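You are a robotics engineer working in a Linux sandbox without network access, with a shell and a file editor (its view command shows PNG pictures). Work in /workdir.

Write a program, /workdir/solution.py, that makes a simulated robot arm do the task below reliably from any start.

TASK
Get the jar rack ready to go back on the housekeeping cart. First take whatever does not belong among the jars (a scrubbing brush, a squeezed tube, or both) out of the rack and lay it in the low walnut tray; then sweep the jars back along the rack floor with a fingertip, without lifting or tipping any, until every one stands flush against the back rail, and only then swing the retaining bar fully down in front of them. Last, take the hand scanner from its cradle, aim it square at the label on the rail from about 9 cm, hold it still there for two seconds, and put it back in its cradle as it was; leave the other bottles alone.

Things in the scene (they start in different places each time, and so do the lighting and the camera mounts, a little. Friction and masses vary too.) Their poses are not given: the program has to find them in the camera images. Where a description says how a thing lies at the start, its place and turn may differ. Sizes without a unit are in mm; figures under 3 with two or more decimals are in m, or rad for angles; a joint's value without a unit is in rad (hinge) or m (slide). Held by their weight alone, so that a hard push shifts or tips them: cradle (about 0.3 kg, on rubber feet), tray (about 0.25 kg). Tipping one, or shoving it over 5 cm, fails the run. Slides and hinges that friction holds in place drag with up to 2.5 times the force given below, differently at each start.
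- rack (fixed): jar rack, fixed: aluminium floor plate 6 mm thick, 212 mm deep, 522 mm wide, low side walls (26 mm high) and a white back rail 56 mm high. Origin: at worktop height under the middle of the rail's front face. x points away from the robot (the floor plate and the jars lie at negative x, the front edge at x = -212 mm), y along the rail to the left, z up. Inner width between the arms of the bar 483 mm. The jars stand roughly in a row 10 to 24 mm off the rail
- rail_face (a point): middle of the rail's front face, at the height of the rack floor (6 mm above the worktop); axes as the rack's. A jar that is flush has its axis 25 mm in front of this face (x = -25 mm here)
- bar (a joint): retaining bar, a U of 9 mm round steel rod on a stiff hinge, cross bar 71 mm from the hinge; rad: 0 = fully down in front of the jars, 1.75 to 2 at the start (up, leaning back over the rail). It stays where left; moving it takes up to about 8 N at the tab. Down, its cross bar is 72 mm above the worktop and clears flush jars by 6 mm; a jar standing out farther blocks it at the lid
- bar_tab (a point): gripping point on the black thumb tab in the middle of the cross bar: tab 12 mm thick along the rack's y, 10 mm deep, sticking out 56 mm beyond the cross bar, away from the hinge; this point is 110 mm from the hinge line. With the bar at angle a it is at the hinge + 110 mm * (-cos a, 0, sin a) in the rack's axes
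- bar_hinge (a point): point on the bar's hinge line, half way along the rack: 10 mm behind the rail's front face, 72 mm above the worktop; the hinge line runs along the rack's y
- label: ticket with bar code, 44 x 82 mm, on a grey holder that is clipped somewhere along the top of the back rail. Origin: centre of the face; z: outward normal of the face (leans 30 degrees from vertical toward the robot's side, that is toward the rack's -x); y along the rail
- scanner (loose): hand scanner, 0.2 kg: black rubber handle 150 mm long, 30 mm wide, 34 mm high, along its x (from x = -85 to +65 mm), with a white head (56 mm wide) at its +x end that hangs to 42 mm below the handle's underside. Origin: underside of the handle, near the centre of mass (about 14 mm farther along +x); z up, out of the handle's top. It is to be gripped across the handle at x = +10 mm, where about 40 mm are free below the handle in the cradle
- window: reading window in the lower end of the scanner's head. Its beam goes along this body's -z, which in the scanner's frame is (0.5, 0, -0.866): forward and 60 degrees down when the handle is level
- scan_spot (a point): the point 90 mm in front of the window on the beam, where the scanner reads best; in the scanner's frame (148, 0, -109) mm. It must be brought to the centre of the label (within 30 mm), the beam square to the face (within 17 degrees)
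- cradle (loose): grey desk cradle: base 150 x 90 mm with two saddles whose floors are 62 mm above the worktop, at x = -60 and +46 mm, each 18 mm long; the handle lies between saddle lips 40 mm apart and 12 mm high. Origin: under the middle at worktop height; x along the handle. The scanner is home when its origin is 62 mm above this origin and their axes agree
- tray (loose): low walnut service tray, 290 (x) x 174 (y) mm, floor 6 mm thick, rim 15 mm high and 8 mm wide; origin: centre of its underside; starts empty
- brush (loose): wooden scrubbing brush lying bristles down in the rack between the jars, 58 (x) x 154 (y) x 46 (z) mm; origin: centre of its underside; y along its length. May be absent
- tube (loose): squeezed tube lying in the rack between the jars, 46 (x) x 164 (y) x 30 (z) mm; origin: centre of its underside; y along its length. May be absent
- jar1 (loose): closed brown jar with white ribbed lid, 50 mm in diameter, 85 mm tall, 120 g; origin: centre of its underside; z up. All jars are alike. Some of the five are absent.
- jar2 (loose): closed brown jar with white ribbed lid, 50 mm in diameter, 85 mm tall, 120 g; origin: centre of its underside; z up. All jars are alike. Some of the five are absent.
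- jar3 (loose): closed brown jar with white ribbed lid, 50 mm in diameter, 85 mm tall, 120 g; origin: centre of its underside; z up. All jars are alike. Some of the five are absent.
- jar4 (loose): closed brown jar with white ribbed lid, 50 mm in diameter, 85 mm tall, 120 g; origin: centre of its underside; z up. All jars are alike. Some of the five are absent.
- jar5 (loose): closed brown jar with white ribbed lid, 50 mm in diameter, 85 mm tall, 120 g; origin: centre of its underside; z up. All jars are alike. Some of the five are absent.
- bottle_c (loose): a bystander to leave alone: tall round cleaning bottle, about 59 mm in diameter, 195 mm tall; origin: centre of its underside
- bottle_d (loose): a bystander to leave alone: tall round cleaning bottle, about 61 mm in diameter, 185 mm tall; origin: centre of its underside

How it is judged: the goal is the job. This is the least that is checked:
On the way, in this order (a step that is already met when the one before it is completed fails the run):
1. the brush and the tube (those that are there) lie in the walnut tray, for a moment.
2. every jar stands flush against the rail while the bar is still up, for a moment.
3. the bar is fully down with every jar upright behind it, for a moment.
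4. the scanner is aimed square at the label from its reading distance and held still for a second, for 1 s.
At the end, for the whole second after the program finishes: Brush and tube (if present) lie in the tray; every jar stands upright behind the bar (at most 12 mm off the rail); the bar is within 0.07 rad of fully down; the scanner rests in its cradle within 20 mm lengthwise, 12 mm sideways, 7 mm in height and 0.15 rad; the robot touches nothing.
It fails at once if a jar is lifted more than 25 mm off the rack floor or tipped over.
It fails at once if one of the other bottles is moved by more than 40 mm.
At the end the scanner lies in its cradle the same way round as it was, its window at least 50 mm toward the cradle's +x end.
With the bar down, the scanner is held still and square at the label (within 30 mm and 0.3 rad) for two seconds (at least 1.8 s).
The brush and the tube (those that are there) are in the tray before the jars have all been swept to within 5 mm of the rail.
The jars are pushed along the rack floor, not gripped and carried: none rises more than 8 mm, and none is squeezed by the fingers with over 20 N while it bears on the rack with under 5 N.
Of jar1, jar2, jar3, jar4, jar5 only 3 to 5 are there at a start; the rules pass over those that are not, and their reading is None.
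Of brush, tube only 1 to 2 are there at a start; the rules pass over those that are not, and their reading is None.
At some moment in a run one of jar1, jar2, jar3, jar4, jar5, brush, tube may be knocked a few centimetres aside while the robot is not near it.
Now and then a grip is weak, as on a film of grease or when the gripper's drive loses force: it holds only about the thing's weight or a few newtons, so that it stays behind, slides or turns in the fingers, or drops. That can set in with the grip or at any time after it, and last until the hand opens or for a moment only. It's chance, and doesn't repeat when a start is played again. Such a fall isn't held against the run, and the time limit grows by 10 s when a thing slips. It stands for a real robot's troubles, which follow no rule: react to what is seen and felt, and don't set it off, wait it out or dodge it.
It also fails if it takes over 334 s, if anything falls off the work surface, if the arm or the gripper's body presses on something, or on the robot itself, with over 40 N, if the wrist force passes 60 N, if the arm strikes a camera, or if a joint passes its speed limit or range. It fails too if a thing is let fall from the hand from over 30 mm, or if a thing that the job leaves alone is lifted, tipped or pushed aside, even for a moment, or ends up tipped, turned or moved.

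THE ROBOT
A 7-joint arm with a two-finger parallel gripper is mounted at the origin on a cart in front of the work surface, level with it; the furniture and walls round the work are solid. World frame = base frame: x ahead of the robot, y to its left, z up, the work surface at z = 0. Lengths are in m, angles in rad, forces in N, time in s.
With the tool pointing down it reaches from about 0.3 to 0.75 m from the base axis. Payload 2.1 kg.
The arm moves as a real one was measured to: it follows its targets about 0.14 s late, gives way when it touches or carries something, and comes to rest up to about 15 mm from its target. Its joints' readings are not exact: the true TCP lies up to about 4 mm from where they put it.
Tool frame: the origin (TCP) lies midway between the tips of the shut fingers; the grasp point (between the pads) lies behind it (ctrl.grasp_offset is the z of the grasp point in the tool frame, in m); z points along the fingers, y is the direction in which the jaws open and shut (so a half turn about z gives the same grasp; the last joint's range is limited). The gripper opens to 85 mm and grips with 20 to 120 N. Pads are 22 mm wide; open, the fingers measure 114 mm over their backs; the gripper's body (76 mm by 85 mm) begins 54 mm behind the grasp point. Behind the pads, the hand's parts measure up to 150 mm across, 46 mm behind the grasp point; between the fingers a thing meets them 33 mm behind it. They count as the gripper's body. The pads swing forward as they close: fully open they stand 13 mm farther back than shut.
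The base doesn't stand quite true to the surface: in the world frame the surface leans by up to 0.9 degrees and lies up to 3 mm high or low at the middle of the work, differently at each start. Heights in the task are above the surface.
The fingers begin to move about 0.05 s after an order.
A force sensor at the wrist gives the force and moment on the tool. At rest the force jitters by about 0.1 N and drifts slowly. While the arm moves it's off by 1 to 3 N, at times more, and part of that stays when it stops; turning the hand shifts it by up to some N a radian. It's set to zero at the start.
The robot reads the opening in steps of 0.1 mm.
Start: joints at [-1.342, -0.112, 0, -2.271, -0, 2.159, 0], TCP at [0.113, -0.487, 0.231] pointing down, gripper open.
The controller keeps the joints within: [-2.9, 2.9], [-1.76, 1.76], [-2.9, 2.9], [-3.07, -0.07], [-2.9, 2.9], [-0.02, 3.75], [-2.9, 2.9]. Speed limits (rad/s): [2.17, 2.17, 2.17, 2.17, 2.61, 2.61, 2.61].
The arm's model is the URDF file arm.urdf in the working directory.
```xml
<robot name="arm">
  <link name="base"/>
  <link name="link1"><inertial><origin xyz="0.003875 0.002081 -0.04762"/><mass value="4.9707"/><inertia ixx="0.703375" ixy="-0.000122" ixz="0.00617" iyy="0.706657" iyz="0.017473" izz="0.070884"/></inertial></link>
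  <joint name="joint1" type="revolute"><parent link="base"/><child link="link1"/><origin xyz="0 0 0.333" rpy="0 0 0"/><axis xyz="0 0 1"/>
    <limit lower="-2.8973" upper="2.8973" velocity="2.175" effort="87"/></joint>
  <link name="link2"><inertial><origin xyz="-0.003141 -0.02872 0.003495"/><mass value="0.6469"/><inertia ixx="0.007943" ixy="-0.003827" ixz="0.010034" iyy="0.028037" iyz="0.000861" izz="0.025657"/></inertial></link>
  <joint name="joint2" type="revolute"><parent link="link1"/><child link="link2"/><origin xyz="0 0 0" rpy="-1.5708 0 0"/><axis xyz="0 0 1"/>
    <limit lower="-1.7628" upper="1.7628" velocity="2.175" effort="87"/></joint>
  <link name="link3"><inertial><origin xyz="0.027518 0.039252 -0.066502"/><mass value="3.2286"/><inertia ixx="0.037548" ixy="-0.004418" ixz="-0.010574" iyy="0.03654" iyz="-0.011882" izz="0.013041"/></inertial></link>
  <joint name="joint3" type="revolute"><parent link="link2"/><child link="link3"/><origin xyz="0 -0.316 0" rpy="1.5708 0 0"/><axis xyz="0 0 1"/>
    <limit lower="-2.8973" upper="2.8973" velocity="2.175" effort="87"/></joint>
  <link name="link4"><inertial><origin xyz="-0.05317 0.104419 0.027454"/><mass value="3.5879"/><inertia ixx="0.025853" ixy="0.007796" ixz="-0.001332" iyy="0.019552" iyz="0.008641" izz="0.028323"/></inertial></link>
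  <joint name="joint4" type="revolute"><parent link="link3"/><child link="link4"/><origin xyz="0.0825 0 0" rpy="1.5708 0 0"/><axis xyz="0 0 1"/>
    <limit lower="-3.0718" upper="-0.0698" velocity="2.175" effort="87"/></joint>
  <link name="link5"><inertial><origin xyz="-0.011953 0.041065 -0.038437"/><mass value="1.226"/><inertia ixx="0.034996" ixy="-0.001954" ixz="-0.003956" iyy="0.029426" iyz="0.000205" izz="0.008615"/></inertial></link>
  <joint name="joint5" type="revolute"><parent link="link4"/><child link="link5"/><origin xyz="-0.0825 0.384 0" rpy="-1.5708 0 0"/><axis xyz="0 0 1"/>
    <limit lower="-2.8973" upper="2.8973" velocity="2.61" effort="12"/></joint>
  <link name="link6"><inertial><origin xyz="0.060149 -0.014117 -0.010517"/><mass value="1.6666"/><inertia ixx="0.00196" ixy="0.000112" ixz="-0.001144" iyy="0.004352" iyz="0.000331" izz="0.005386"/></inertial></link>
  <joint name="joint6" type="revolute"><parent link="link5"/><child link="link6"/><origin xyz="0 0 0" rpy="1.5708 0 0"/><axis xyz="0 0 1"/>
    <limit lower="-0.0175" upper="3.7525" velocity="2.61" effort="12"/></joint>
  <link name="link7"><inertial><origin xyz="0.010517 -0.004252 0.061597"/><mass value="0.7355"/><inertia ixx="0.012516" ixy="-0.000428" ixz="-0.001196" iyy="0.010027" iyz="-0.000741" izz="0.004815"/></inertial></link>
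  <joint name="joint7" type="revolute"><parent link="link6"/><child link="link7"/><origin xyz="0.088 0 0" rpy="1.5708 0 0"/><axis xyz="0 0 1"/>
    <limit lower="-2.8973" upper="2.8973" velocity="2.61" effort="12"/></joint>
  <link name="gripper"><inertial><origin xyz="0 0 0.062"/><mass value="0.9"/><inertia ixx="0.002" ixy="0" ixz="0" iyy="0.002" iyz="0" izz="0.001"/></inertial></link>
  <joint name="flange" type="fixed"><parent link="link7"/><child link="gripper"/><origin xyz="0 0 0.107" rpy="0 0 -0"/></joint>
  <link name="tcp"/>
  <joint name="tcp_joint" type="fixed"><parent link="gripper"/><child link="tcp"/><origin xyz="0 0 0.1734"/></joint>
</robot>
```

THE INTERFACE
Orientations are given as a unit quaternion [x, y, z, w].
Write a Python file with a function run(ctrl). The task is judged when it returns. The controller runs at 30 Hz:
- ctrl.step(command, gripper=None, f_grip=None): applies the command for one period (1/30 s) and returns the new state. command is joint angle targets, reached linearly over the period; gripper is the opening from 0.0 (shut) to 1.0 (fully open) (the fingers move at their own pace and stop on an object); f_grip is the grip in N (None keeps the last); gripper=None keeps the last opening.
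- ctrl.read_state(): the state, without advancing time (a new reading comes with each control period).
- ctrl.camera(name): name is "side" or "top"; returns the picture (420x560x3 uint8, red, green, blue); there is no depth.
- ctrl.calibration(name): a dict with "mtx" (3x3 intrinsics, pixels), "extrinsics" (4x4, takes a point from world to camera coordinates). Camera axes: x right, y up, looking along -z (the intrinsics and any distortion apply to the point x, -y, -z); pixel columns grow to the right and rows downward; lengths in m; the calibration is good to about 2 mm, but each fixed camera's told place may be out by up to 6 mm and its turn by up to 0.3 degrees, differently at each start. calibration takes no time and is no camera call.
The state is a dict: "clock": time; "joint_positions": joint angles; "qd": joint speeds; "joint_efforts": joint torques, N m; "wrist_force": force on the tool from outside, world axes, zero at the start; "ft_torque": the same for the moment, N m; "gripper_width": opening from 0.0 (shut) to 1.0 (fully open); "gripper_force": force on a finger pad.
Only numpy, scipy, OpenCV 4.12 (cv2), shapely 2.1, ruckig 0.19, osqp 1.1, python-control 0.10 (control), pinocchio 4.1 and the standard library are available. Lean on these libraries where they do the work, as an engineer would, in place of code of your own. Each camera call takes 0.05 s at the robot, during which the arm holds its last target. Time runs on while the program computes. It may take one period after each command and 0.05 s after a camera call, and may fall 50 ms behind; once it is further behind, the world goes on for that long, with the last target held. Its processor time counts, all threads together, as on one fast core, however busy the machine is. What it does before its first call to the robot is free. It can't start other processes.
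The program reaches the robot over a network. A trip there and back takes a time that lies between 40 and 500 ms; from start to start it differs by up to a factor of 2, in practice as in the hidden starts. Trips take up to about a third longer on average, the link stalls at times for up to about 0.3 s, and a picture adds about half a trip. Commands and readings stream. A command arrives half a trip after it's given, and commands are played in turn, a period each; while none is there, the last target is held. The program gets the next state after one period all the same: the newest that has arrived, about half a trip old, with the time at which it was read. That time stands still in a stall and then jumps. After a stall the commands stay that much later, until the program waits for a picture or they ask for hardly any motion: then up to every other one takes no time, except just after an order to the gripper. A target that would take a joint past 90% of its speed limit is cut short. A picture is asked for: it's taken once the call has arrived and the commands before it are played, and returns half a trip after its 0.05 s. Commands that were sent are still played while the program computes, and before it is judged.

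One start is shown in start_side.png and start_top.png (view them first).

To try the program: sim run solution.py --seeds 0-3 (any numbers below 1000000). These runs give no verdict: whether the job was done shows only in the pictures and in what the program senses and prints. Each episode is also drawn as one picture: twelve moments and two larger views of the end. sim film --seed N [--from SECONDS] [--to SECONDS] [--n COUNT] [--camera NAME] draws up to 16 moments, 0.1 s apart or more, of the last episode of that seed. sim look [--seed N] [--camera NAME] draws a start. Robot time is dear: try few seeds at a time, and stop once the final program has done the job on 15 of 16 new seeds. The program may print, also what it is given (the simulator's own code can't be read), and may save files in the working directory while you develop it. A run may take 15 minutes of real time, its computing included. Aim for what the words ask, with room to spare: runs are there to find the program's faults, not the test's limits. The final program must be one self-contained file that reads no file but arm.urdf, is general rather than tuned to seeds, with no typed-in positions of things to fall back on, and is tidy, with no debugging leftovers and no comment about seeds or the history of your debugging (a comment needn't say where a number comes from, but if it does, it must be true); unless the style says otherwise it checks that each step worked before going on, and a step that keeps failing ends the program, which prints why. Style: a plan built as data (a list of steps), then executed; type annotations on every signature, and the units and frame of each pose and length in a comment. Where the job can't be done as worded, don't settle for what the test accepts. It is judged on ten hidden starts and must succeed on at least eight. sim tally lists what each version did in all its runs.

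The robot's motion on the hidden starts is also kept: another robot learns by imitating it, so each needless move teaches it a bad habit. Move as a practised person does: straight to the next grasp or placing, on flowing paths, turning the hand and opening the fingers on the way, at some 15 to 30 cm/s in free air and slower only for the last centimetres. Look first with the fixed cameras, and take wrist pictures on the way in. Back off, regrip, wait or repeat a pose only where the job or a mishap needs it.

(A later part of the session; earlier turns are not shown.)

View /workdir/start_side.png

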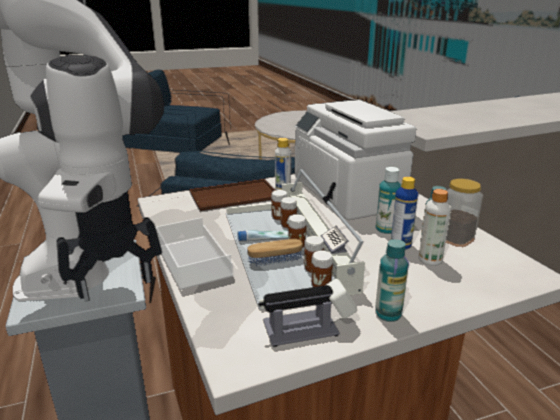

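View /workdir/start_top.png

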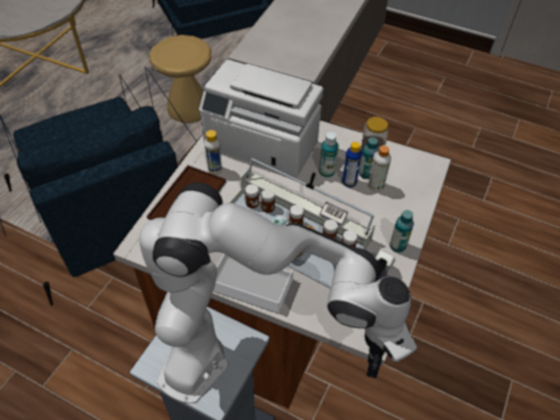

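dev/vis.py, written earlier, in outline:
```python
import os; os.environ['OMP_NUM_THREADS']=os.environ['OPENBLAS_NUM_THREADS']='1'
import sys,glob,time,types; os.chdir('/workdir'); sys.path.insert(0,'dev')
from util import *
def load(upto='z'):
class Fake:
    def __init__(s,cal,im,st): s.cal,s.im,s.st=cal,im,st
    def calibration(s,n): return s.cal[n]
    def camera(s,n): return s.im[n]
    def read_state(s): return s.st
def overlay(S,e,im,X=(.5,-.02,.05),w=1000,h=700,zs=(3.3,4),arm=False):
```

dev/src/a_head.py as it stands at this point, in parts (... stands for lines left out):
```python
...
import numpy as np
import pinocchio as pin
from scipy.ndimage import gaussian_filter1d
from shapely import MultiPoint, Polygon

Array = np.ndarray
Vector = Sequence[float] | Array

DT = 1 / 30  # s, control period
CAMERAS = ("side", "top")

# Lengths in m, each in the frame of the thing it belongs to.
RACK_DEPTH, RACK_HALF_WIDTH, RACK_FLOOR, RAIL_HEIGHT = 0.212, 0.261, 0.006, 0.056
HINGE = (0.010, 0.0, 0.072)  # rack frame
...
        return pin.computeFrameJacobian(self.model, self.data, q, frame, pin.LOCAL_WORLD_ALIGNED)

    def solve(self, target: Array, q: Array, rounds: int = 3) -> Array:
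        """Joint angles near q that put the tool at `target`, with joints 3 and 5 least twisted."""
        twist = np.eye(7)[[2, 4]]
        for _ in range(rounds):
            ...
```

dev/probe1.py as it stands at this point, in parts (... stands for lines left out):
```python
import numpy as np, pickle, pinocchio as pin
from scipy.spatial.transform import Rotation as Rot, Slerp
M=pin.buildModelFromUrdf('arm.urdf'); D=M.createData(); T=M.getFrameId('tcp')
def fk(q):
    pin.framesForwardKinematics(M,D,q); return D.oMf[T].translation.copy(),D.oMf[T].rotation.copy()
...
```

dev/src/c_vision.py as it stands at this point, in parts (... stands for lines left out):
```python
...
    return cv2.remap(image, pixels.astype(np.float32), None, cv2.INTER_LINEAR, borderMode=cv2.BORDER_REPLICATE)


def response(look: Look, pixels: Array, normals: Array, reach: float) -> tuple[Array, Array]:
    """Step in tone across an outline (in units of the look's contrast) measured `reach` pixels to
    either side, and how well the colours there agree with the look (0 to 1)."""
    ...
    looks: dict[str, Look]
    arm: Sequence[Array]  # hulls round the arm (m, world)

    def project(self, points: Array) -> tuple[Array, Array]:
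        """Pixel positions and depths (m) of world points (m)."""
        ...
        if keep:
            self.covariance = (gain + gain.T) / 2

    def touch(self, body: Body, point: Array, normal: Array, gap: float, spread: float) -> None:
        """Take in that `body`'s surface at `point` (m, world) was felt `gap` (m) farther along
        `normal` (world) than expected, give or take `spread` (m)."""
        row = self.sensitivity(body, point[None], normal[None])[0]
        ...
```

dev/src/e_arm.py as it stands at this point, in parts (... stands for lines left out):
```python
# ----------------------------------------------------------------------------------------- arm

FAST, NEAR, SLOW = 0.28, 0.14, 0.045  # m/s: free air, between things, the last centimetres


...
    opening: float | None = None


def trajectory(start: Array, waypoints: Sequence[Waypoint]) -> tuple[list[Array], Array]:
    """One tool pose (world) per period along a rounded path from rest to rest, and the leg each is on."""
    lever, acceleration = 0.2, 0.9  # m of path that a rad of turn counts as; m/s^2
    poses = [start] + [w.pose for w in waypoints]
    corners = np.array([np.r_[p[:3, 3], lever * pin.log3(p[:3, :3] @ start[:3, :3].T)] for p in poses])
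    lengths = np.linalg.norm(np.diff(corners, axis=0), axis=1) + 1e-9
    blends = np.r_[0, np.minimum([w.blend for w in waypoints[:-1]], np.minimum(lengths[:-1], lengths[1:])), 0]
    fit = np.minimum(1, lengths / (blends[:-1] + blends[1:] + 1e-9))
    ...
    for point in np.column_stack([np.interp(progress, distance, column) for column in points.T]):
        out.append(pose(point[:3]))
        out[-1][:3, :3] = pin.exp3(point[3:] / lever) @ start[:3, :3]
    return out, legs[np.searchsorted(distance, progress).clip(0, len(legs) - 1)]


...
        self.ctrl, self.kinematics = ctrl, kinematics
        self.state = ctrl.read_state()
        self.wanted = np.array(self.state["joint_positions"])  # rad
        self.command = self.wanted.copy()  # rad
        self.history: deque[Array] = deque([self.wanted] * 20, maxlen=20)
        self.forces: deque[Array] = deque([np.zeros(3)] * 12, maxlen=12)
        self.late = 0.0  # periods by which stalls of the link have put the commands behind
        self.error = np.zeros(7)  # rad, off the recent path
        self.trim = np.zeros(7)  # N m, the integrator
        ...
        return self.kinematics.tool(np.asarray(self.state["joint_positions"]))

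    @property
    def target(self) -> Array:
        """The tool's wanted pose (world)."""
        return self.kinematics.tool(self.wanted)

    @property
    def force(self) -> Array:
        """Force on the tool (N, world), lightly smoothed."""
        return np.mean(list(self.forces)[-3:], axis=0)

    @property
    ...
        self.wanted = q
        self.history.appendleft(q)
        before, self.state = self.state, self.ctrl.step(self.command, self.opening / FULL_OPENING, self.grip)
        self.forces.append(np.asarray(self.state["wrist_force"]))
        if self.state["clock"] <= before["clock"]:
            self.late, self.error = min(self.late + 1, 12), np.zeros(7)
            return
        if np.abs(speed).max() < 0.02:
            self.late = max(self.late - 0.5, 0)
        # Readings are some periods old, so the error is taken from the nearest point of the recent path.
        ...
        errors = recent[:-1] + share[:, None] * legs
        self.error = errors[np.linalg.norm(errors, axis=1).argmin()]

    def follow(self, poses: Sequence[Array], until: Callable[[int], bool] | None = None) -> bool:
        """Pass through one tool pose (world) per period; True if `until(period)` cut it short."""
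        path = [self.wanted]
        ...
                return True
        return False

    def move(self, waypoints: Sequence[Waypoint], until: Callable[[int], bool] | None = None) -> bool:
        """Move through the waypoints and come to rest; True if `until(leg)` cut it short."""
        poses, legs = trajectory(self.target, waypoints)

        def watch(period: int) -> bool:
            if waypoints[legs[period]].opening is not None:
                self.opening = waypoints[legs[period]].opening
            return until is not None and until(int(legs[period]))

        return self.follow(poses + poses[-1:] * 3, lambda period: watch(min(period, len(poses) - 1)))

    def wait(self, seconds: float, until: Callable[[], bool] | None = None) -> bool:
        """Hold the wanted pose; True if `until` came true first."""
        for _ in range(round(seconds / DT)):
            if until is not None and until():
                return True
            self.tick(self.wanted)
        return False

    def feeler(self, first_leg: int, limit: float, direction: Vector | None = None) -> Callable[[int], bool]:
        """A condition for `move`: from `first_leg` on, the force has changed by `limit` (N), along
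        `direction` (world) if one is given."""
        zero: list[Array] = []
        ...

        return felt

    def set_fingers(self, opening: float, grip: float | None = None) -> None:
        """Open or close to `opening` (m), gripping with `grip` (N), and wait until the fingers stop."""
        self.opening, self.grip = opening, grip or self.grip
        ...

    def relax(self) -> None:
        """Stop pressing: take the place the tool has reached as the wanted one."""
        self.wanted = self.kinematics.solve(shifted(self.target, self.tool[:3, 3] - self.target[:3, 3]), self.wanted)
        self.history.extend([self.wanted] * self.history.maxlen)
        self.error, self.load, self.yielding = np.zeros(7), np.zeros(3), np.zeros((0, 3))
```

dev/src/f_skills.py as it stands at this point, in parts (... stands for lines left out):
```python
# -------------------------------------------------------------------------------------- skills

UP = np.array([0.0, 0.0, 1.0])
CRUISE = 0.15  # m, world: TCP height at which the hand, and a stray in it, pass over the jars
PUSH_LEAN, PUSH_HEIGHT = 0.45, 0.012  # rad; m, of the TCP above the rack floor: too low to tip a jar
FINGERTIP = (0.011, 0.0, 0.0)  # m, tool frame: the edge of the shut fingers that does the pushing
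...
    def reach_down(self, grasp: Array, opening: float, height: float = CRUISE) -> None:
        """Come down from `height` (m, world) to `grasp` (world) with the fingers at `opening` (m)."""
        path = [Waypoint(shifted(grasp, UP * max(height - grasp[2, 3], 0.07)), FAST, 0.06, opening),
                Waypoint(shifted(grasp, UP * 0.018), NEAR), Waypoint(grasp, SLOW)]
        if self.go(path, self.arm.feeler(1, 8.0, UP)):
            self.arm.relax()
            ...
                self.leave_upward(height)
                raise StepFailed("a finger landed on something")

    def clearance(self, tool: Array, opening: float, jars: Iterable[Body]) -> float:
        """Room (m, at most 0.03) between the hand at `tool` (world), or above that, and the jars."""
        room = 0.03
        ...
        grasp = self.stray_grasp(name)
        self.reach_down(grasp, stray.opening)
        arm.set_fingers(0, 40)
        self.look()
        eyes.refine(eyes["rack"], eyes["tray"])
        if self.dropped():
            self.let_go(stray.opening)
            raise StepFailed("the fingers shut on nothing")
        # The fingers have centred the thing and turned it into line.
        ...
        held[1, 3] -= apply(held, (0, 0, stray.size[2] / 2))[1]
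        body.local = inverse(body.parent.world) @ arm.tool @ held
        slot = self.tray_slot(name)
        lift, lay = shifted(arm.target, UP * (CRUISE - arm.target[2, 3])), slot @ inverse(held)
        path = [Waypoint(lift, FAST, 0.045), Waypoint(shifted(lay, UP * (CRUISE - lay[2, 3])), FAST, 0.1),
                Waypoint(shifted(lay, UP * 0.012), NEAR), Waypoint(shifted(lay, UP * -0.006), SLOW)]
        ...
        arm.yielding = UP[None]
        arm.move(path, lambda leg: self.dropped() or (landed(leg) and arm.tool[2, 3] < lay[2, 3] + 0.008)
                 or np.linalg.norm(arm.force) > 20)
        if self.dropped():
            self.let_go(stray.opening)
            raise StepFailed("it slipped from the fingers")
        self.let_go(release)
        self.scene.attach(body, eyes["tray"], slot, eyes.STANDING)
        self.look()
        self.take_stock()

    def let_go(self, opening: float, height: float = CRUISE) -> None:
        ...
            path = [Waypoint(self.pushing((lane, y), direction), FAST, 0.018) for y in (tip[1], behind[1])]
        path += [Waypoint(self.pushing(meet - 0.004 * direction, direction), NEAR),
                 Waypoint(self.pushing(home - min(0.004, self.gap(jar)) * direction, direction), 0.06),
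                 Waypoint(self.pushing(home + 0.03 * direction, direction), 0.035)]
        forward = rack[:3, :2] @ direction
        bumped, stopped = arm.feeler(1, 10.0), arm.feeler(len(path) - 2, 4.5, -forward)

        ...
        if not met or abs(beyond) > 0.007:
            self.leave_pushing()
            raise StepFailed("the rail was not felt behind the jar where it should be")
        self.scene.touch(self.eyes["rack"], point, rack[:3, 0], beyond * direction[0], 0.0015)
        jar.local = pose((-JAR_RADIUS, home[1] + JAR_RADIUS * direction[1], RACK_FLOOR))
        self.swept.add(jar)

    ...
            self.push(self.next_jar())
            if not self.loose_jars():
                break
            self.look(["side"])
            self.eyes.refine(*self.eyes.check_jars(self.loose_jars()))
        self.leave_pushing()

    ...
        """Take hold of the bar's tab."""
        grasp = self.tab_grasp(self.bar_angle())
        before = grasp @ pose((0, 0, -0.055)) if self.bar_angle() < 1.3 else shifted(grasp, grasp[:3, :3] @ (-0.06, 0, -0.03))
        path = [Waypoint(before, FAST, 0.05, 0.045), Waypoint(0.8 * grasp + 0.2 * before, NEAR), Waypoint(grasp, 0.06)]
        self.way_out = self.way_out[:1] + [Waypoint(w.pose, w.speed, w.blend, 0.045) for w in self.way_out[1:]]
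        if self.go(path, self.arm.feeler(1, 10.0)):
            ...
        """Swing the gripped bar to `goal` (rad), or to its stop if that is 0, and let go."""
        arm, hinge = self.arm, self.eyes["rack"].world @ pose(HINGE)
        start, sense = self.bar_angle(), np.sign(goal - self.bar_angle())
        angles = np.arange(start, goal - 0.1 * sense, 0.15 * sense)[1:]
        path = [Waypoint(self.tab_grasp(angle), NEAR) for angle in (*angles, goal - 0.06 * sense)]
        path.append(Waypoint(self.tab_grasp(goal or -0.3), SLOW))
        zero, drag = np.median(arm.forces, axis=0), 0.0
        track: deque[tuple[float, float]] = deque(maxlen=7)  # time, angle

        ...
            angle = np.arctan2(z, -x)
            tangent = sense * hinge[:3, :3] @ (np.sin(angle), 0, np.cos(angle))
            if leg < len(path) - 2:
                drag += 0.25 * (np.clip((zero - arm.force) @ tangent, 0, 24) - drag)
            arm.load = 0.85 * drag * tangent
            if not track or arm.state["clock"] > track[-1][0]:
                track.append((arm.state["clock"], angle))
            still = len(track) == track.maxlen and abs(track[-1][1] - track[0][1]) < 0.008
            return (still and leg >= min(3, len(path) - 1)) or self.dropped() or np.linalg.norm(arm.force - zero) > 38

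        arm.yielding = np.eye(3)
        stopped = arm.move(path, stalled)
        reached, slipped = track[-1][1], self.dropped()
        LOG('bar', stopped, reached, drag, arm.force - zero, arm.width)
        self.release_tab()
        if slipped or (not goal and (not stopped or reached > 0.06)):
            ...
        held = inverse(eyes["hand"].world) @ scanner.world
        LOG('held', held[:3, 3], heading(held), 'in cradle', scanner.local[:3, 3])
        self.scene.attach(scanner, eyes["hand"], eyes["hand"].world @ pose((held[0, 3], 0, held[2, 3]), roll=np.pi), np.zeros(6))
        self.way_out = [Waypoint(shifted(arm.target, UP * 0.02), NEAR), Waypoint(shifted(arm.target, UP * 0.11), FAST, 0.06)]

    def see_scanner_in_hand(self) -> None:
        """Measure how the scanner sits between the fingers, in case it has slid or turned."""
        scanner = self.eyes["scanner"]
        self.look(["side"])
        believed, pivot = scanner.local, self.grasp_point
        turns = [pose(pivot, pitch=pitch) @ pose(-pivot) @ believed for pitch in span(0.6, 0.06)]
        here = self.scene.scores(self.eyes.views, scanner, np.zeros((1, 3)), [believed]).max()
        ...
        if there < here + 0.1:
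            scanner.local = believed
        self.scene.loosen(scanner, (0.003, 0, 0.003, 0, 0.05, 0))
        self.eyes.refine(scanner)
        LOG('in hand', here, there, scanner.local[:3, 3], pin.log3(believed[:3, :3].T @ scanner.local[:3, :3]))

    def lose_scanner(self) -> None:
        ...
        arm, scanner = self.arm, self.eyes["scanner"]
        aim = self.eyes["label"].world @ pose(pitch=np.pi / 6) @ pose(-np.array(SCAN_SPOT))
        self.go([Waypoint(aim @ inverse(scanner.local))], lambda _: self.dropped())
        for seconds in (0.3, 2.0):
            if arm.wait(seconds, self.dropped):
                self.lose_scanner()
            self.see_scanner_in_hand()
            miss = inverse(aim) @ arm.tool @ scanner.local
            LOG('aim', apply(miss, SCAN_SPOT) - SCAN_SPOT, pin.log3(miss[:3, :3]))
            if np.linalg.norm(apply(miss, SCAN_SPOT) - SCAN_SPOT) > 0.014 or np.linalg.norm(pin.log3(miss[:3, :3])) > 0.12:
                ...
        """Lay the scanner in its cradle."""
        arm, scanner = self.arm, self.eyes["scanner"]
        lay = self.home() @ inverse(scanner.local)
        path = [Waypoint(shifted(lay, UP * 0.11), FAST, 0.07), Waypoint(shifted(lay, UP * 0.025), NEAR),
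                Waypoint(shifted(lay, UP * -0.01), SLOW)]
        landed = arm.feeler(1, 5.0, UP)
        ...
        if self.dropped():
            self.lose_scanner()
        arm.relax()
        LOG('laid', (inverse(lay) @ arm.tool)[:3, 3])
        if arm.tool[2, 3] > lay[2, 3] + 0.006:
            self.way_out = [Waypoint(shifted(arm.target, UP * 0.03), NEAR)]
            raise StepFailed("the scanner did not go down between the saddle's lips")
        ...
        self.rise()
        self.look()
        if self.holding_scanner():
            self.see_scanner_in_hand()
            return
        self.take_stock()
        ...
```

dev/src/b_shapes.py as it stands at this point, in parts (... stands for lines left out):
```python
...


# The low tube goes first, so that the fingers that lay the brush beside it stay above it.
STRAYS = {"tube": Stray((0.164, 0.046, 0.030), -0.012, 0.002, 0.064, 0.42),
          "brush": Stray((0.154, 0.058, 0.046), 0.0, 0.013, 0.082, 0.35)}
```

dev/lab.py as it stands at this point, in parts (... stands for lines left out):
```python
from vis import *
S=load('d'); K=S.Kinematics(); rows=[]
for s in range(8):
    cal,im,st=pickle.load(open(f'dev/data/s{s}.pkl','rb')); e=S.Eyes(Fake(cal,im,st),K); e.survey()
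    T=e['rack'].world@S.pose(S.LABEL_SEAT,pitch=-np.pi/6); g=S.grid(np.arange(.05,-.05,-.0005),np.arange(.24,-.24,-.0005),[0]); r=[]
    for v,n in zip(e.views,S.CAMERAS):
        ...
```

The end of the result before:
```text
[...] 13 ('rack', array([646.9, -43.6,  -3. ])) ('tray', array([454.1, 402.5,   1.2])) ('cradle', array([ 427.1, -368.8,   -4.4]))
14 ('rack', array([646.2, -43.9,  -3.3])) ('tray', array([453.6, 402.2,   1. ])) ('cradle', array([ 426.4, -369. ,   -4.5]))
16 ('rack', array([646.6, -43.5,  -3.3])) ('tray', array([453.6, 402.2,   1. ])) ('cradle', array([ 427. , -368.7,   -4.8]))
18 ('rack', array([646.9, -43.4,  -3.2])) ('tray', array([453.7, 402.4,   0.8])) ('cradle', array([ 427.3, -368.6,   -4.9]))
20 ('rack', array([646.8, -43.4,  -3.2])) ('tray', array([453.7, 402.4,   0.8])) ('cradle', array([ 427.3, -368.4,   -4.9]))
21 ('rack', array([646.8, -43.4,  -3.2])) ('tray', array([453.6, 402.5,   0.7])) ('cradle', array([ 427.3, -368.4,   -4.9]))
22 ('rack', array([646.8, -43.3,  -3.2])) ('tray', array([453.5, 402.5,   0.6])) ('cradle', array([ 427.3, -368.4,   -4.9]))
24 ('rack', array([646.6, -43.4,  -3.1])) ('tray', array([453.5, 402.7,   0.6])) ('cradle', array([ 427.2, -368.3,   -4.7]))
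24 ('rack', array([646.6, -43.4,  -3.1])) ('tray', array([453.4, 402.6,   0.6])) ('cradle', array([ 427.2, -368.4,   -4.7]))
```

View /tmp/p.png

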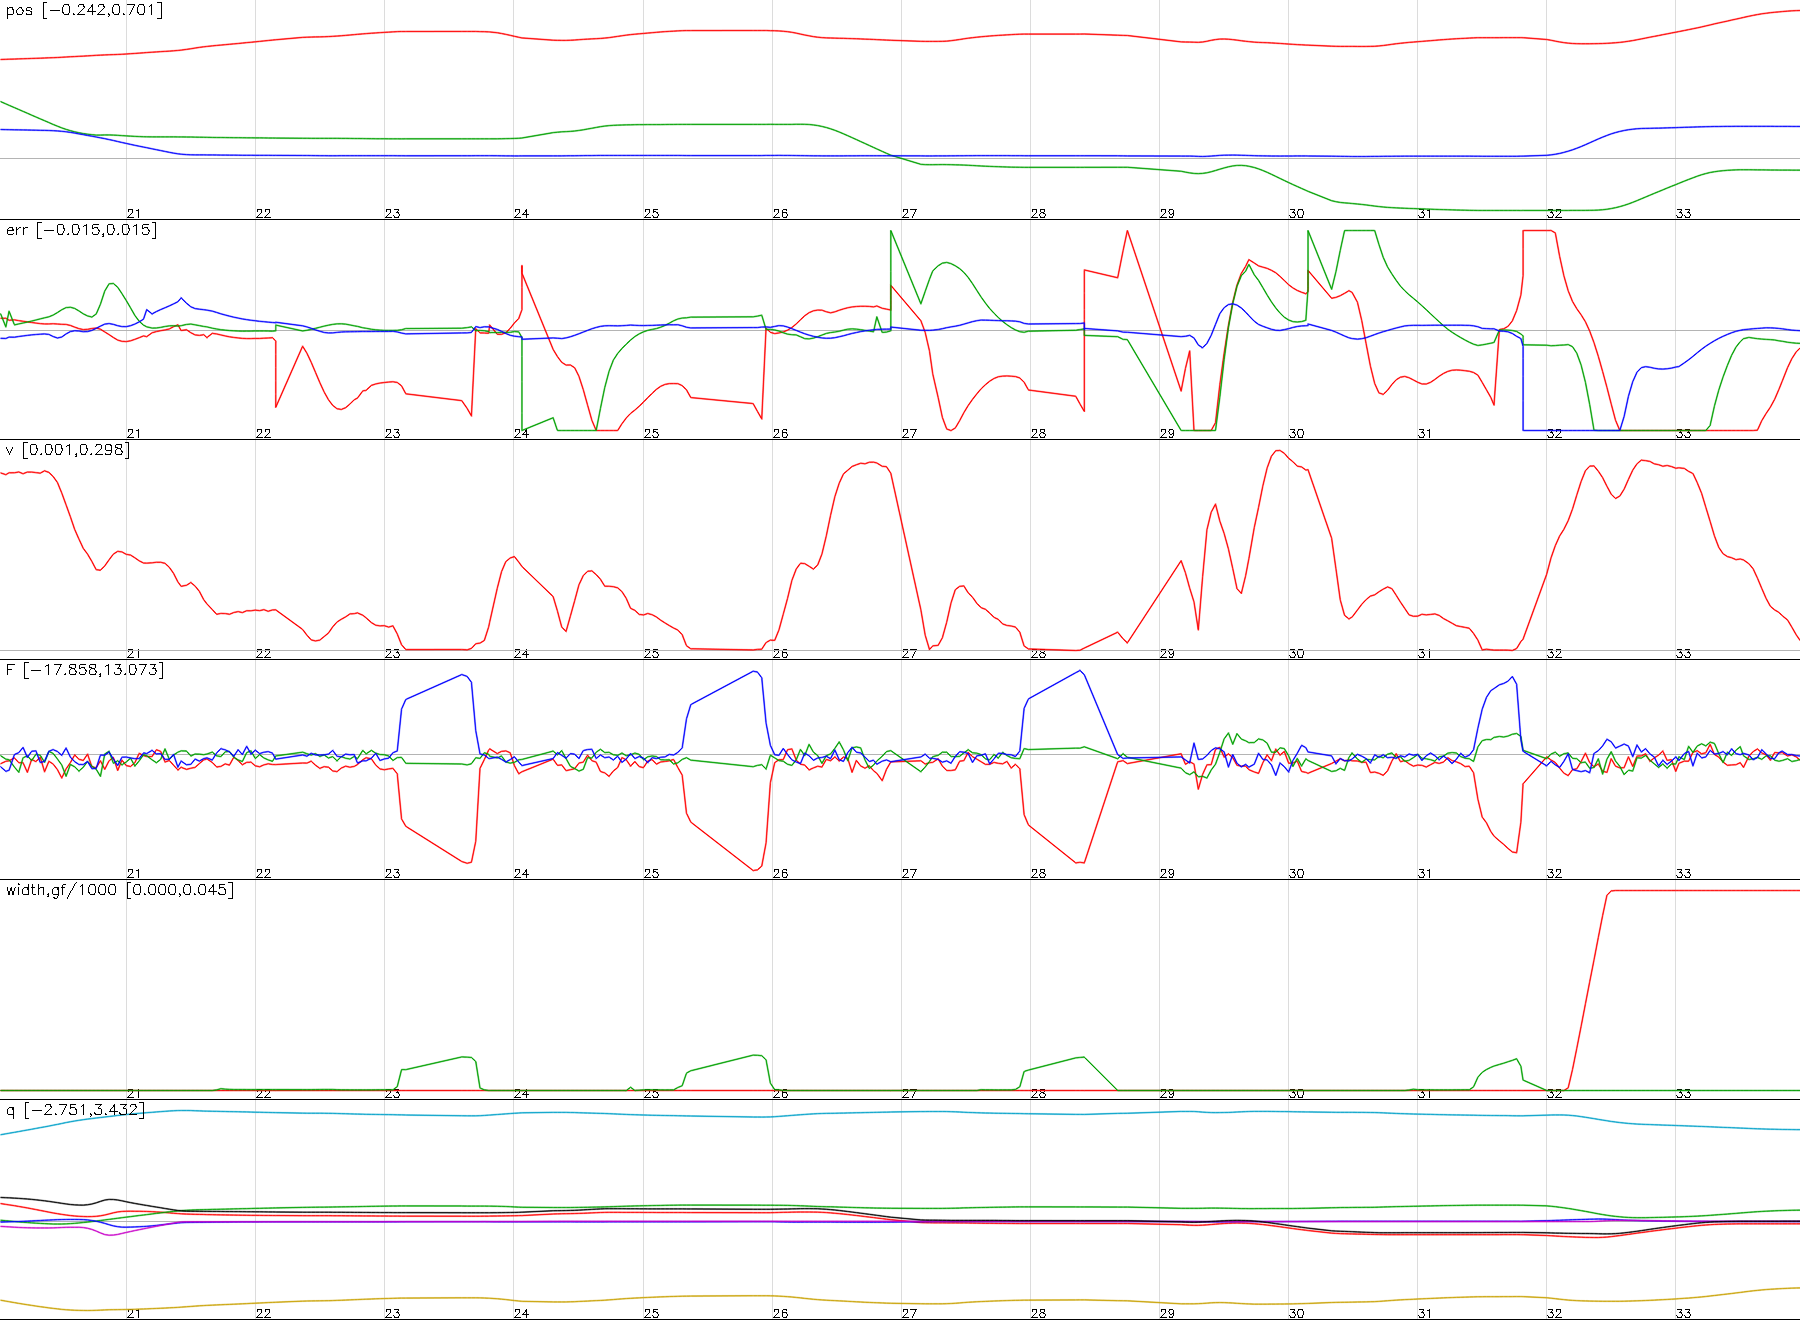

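```bash
cd /workdir/dev; cat > ed.py <<'E'
def edit(p,*pairs):
    p='/workdir/dev/src/'+p; s=open(p).read()
    for pr in pairs:
        if len(pr)==2:
            assert s.count(pr[0])==1,(p,pr[0],s.count(pr[0])); s=s.replace(*pr)
        else:
            a=s.index(pr[0]); b=s.index(pr[1],a) if pr[1] else len(s); s=s[:a]+pr[2]+s[b:]
    open(p,'w').write(s)
E
python - <<'E'
from ed import edit
edit('a_head.py',('''        """Joint angles near q that''',None,'''        """Joint angles near q that put the tool at `target`. The elbow stays upright, and a sideways
        tilt of the hand is given up where the wrist is too straight to make it calmly."""
        weights = np.array([50, 50, 50, 1, 1, 1, 5, 0.15])
        for _ in range(rounds):
            now = self.tool(q)
            error = np.r_[target[:3, 3] - now[:3, 3], pin.log3(target[:3, :3] @ now[:3, :3].T), -q[[2, 4]]]
            rows = np.vstack([self.jacobian(q, self.tcp), np.eye(7)[[2, 4]]])
            q = q + np.linalg.lstsq(rows * weights[:, None], error * weights, rcond=None)[0]
        return q


'''),("from shapely","from scipy.spatial.transform import Rotation\nfrom shapely"))
edit('c_vision.py',("\n    def touch(",None,"\n\n"))
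edit('e_arm.py',
("FAST, NEAR, SLOW = 0.28, 0.14, 0.045  # m/s: free air, between things, the last centimetres","FAST, NEAR, SLOW, GENTLE = 0.28, 0.18, 0.07, 0.03  # m/s: free air, between things, the last centimetres, touching down"),
('''    poses = [start] + [w.pose for w in waypoints]
    corners = np.array([np.r_[p[:3, 3], lever * pin.log3(p[:3, :3] @ start[:3, :3].T)] for p in poses])
''','''    poses = np.array([start] + [w.pose for w in waypoints])
    # The hand's attitude is taken as outward lean, sideways tilt and yaw, so it stays in the arm's plane.
    down, outward = Rotation.from_euler("x", np.pi), np.arctan2(poses[:, 1, 3], poses[:, 0, 3])
    angles = (Rotation.from_euler("z", -outward) * Rotation.from_matrix(poses[:, :3, :3]) * down).as_euler("YXZ")
    angles[:, 2] = np.unwrap(angles[:, 2]) + outward
    corners = np.c_[poses[:, :3, 3], lever * angles]
'''),
("    out = []\n    for point","    return out, legs",'''    points = np.column_stack([np.interp(progress, distance, column) for column in points.T])
    outward = np.arctan2(points[:, 1], points[:, 0])
    turns = Rotation.from_euler("z", outward) * Rotation.from_euler("YXZ", points[:, 3:] / lever - np.outer(outward, UP)) * down
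    out = np.tile(np.eye(4), (len(points), 1, 1))
    out[:, :3, :3], out[:, :3, 3] = turns.as_matrix(), points[:, :3]
'''),
("-> tuple[list[Array], Array]:","-> tuple[Array, Array]:"),
('''        self.command = self.wanted.copy()  # rad
''','''        self.target = kinematics.tool(self.wanted)  # the tool's wanted pose, world
        self.command = self.wanted.copy()  # rad
'''),
("deque([np.zeros(3)] * 12, maxlen=12)\n","deque([np.zeros(3)], maxlen=3)  # N, world: the latest readings\n        self.force_zero = np.zeros(3)  # N, world: follows the sensor's drift and the load's weight\n"),
('''    @property
    def target(''','''    @property
    def force(''',''),
('''"""Force on the tool (N, world), lightly smoothed."""
        return np.mean(list(self.forces)[-3:], axis=0)''','''"""Contact force on the tool (N, world), lightly smoothed."""
        return np.mean(self.forces, axis=0) - self.force_zero'''),
('''        self.forces.append(np.asarray(self.state["wrist_force"]))
''',''),
('''        if np.abs(speed).max() < 0.02:''','''        self.forces.append(np.asarray(self.state["wrist_force"]))
        if not len(self.yielding) and np.linalg.norm(self.force) < 4:
            self.force_zero = self.force_zero + 0.06 * self.force
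        if np.abs(speed).max() < 0.02:'''),
("    def follow(","    def wait(",'''    def move(self, waypoints: Sequence[Waypoint], until: Callable[[int], bool] | None = None) -> bool:
        """Move through the waypoints and come to rest; True if `until(leg)` cut it short."""
        poses, legs = trajectory(self.target, waypoints)
        path, model = [self.wanted], self.kinematics.model
        for target in poses:
            path.append(self.kinematics.solve(target, path[-1], 2))
        angles = np.array(path)
        speeds = np.gradient(angles, DT, axis=0)
        if ((angles < model.lowerPositionLimit + 0.03).any() or (angles > model.upperPositionLimit - 0.03).any()
                or (np.abs(speeds) > 0.8 * model.velocityLimit).any()):
            raise StepFailed("the way there is beyond the arm's reach")
        accelerations = gaussian_filter1d(np.gradient(speeds, DT, axis=0), 1.0, axis=0)
        for period, (self.target, leg) in enumerate(zip(poses, legs), 1):
            if waypoints[leg].opening is not None:
                self.opening = waypoints[leg].opening
            self.tick(angles[period], speeds[period], accelerations[period])
            if until is not None and until(int(leg)):
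                return True
        return self.wait((2 + self.late) * DT, until and partial(until, len(waypoints) - 1))

'''),
("    def feeler(","    def set_fingers",'''    def feeler(self, first_leg: int, limit: float, direction: Array | None = None) -> Callable[[int], bool]:
        """A condition for `move`: from `first_leg` on, a new contact of `limit` (N) is felt, along
        `direction` (world) if one is given. Late readings of the last contact do not count."""
        free = False

        def felt(leg: int) -> bool:
            nonlocal free
            force = np.linalg.norm(self.force) if direction is None else self.force @ direction
            free = free or force < limit / 2
            return bool(free and leg >= first_leg and force > limit)

        return felt

'''),
("        self.wanted = self.kinematics.solve(shifted(self.target, self.tool[:3, 3] - self.target[:3, 3]), self.wanted)\n","        self.target = shifted(self.target, self.tool[:3, 3] - self.target[:3, 3])\n        self.wanted = self.kinematics.solve(self.target, self.wanted)\n"),
("np.zeros(7), np.zeros(3), np.zeros((0, 3))\n","np.zeros(7), np.zeros(3), np.zeros((0, 3))\n        self.wait(2 * DT)\n"),
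)
edit('a_head.py',('CAMERAS = ("side", "top")\n','CAMERAS = ("side", "top")\nUP = np.array([0.0, 0.0, 1.0])\n'))
edit('f_skills.py',("UP = np.array([0.0, 0.0, 1.0])\n",""),
("Waypoint(shifted(grasp, UP * 0.018), NEAR), Waypoint(grasp, SLOW)]","Waypoint(shifted(grasp, UP * 0.03), NEAR), Waypoint(grasp, SLOW)]"),
('''        self.look()
        eyes.refine(eyes["rack"], eyes["tray"])
''',''),
("        lift, lay = ","        if self.dropped():\n            self.let_go(stray.opening)\n            raise StepFailed(\"it slipped",'''        lay, release = slot @ inverse(held), min(arm.width + 0.016, FULL_OPENING)
        self.leave_upward()
        self.set_down(lay, CRUISE, 0.1)
'''),
("    def clearance(",'''    def clearance(''','''    def set_down(self, lay: Array, height: float, blend: float) -> None:
        """Carry what is held at `height` (m, world) to over the tool pose `lay` (world), and lower it
        until it is felt to rest, or has left the fingers. `blend` (m) rounds the way down."""
        arm = self.arm
        path = [Waypoint(shifted(lay, UP * (height - lay[2, 3])), FAST, blend), Waypoint(shifted(lay, UP * 0.02), NEAR),
                Waypoint(shifted(lay, UP * 0.005), SLOW), Waypoint(shifted(lay, UP * -0.012), GENTLE)]
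        landed, blocked = arm.feeler(2, 4.0, UP), arm.feeler(1, 12.0)

        def rests(leg: int) -> bool:
            if leg >= 2:
                arm.yielding = UP[None]
            return (landed(leg) and arm.tool[2, 3] < lay[2, 3] + 0.007) or blocked(leg) or self.dropped()

        self.go(path, rests)
        LOG('laid', (inverse(lay) @ arm.tool)[:3, 3], arm.force, arm.width)

'''),
('''        self.scene.touch(self.eyes["rack"], point, rack[:3, 0], beyond * direction[0], 0.0015)
''',''),
("0.06),\n                 Waypoint(self.pushing(home + 0.03 * direction, direction), 0.035)]","SLOW),\n                 Waypoint(self.pushing(home + 0.03 * direction, direction), GENTLE)]"),
("Waypoint(grasp, 0.06)]","Waypoint(grasp, SLOW)]"),
("for angle in (*angles, goal - 0.06 * sense)]\n        path.append(Waypoint(self.tab_grasp(goal or -0.3), SLOW))\n        zero, drag = np.median(arm.forces, axis=0), 0.0",
 "for angle in (*angles, goal - 0.1 * sense)]\n        path.append(Waypoint(self.tab_grasp(goal or -0.3), GENTLE))\n        drag = 0.0"),
("goal - 0.1 * sense, 0.15 * sense)[1:]","goal - 0.15 * sense, 0.15 * sense)[1:]"),
("np.clip((zero - arm.force) @ tangent, 0, 24)","np.clip(-arm.force @ tangent, 0, 24)"),
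("np.linalg.norm(arm.force - zero) > 38","np.linalg.norm(arm.force) > 38"),("arm.force - zero, arm.width","arm.force, arm.width"),
("        self.look()\n        self.scene.loosen(eyes[\"cradle\"]","        self.way_out = [Waypoint(shifted(arm.target, UP * 0.02)",'''        held = (inverse(arm.tool) @ scanner.world)[:3, 3] * (1, 0, 1)
        self.scene.attach(scanner, eyes["hand"], eyes["hand"].world @ pose(held, roll=np.pi), np.zeros(6))
'''),
('''        self.look(["side"])
        believed, pivot''','''        believed, pivot'''),
('''            self.see_scanner_in_hand()
            miss''','''            self.look()
            self.see_scanner_in_hand()
            miss'''),
("for seconds in (0.3, 2.0):","for seconds in (0.2, 1.7):"),
('''        self.eyes.refine(scanner)
''','''        self.scene.loosen(cradle, (0.003, 0.003, 0, 0, 0, 0.02))
        self.eyes.refine(scanner, cradle)
'''),
('''        scanner = self.eyes["scanner"]
        believed''','''        scanner, cradle = self.eyes["scanner"], self.eyes["cradle"]
        believed'''),
("        path = [Waypoint(shifted(lay, UP * 0.11), FAST, 0.07)","        if self.dropped():\n            self.lose","        self.set_down(lay, lay[2, 3] + 0.11, 0.07)\n"),
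("        LOG('laid', (inverse(lay) @ arm.tool)[:3, 3])\n",""),
)
edit('b_shapes.py',("-0.012, 0.002, 0.064","-0.012, 0.004, 0.064"))
E
cat > lab2.py <<'E'
from vis import *
S=load('d'); K=S.Kinematics(); E=[]
for s in range(24):
    cal,im,st=pickle.load(open(f'dev/data/s{s}.pkl','rb')); e=S.Eyes(Fake(cal,im,st),K); e.survey(); E.append(e)
P=S.Part; base=S.SHAPES['label']; A=np.array
V={'base':base,
 'quad':base+[P(S.box((-.009,.014),(-.031,.031),(0,0)),'dark')],
 'lower':base+[P(A([(-.021,-.036,0),(-.021,.036,0),(0,0,0)]),'light',True),P(A([(-.009,-.03,0),(-.009,.03,0),(0.01,0,0)]),'dark',True)],
 'low-nolines':base[:3]+[P(A([(-.021,-.036,0),(-.021,.036,0),(0,0,0)]),'light',True),P(A([(-.009,-.03,0),(-.009,.03,0),(0.01,0,0)]),'dark',True)],
}
ys=S.span(.2,.002)
for nm,parts in V.items():
  for reach in (2,1.3):
    out=[]
    for e in E:
        e['label'].parts=parts; sc=e.scene.scores(e.views,e['label'],S.LABEL_SEAT+S.grid(S.span(.002,.002),ys,[0]),[S.pose(pitch=-np.pi/6)],reach)[0].reshape(3,-1).max(0)
        k=sc.argmax(); out.append((ys[k]*1e3,sc[k],sc[abs(ys-ys[k])>.012].max()/sc[k]))
    out=A(out); print(nm,reach,out[:,0].round().astype(int).tolist(),'\n    min',out[:,1].min().round(2),'ratio',np.sort(out[:,2])[-5:].round(2))
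E
python lab2.py
```

```text
base 2 [138, -120, 146, 156, -144, 146, 44, 128, -38, 140, -60, 100, -94, 148, 14, -122, -164, -40, 82, 72, -146, 160, 164, 112] 
    min 0.28 ratio [0.64 0.69 0.77 0.85 0.87]
base 1.3 [136, -120, 146, 156, -144, 146, 42, 128, -38, 140, -60, 98, -94, 148, 14, -122, -164, -40, 82, 72, -148, 160, 164, 112] 
    min 0.29 ratio [0.54 0.6  0.69 0.7  0.93]
quad 2 [136, -120, 146, 156, -144, 144, 42, 128, -38, 118, -60, 98, -94, 148, 14, -122, -164, -40, 82, 72, -146, 160, 162, 96] 
    min 0.36 ratio [0.84 0.84 0.95 0.96 0.98]
quad 1.3 [136, -120, 146, 156, -144, 144, 42, 128, -38, 118, -60, 98, -94, 148, 14, -122, -164, -40, 82, 72, -146, 160, 162, 96] 
    min 0.35 ratio [0.84 0.87 0.89 0.96 0.97]
lower 2 [136, -120, 146, 156, -144, 146, 44, 128, -38, 140, -60, 100, -94, 148, 14, -122, -164, -40, 82, 72, -146, 160, 164, 114] 
    min 0.37 ratio [0.71 0.75 0.81 0.83 0.85]
lower 1.3 [136, -120, 146, 156, -144, 146, 42, 128, -38, 140, -60, 98, -94, 148, 14, -122, -164, -40, 82, 72, -148, 160, 164, 114] 
    min 0.37 ratio [0.65 0.68 0.75 0.76 0.8 ]
low-nolines 2 [140, -120, 148, 158, -144, 148, 44, 128, -38, 142, -62, 102, -92, 150, 14, -122, -164, -36, 86, 74, -148, 160, 164, 116] 
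    min 0.72 ratio [0.7  0.7  0.71 0.77 0.84]
low-nolines 1.3 [138, -120, 148, 156, -144, 148, 42, 126, -40, 138, -62, 100, -94, 150, 14, -124, -164, -40, 84, 74, -148, 160, 162, 116] 
    min 0.73 ratio [0.71 0.71 0.73 0.8  0.94]
```

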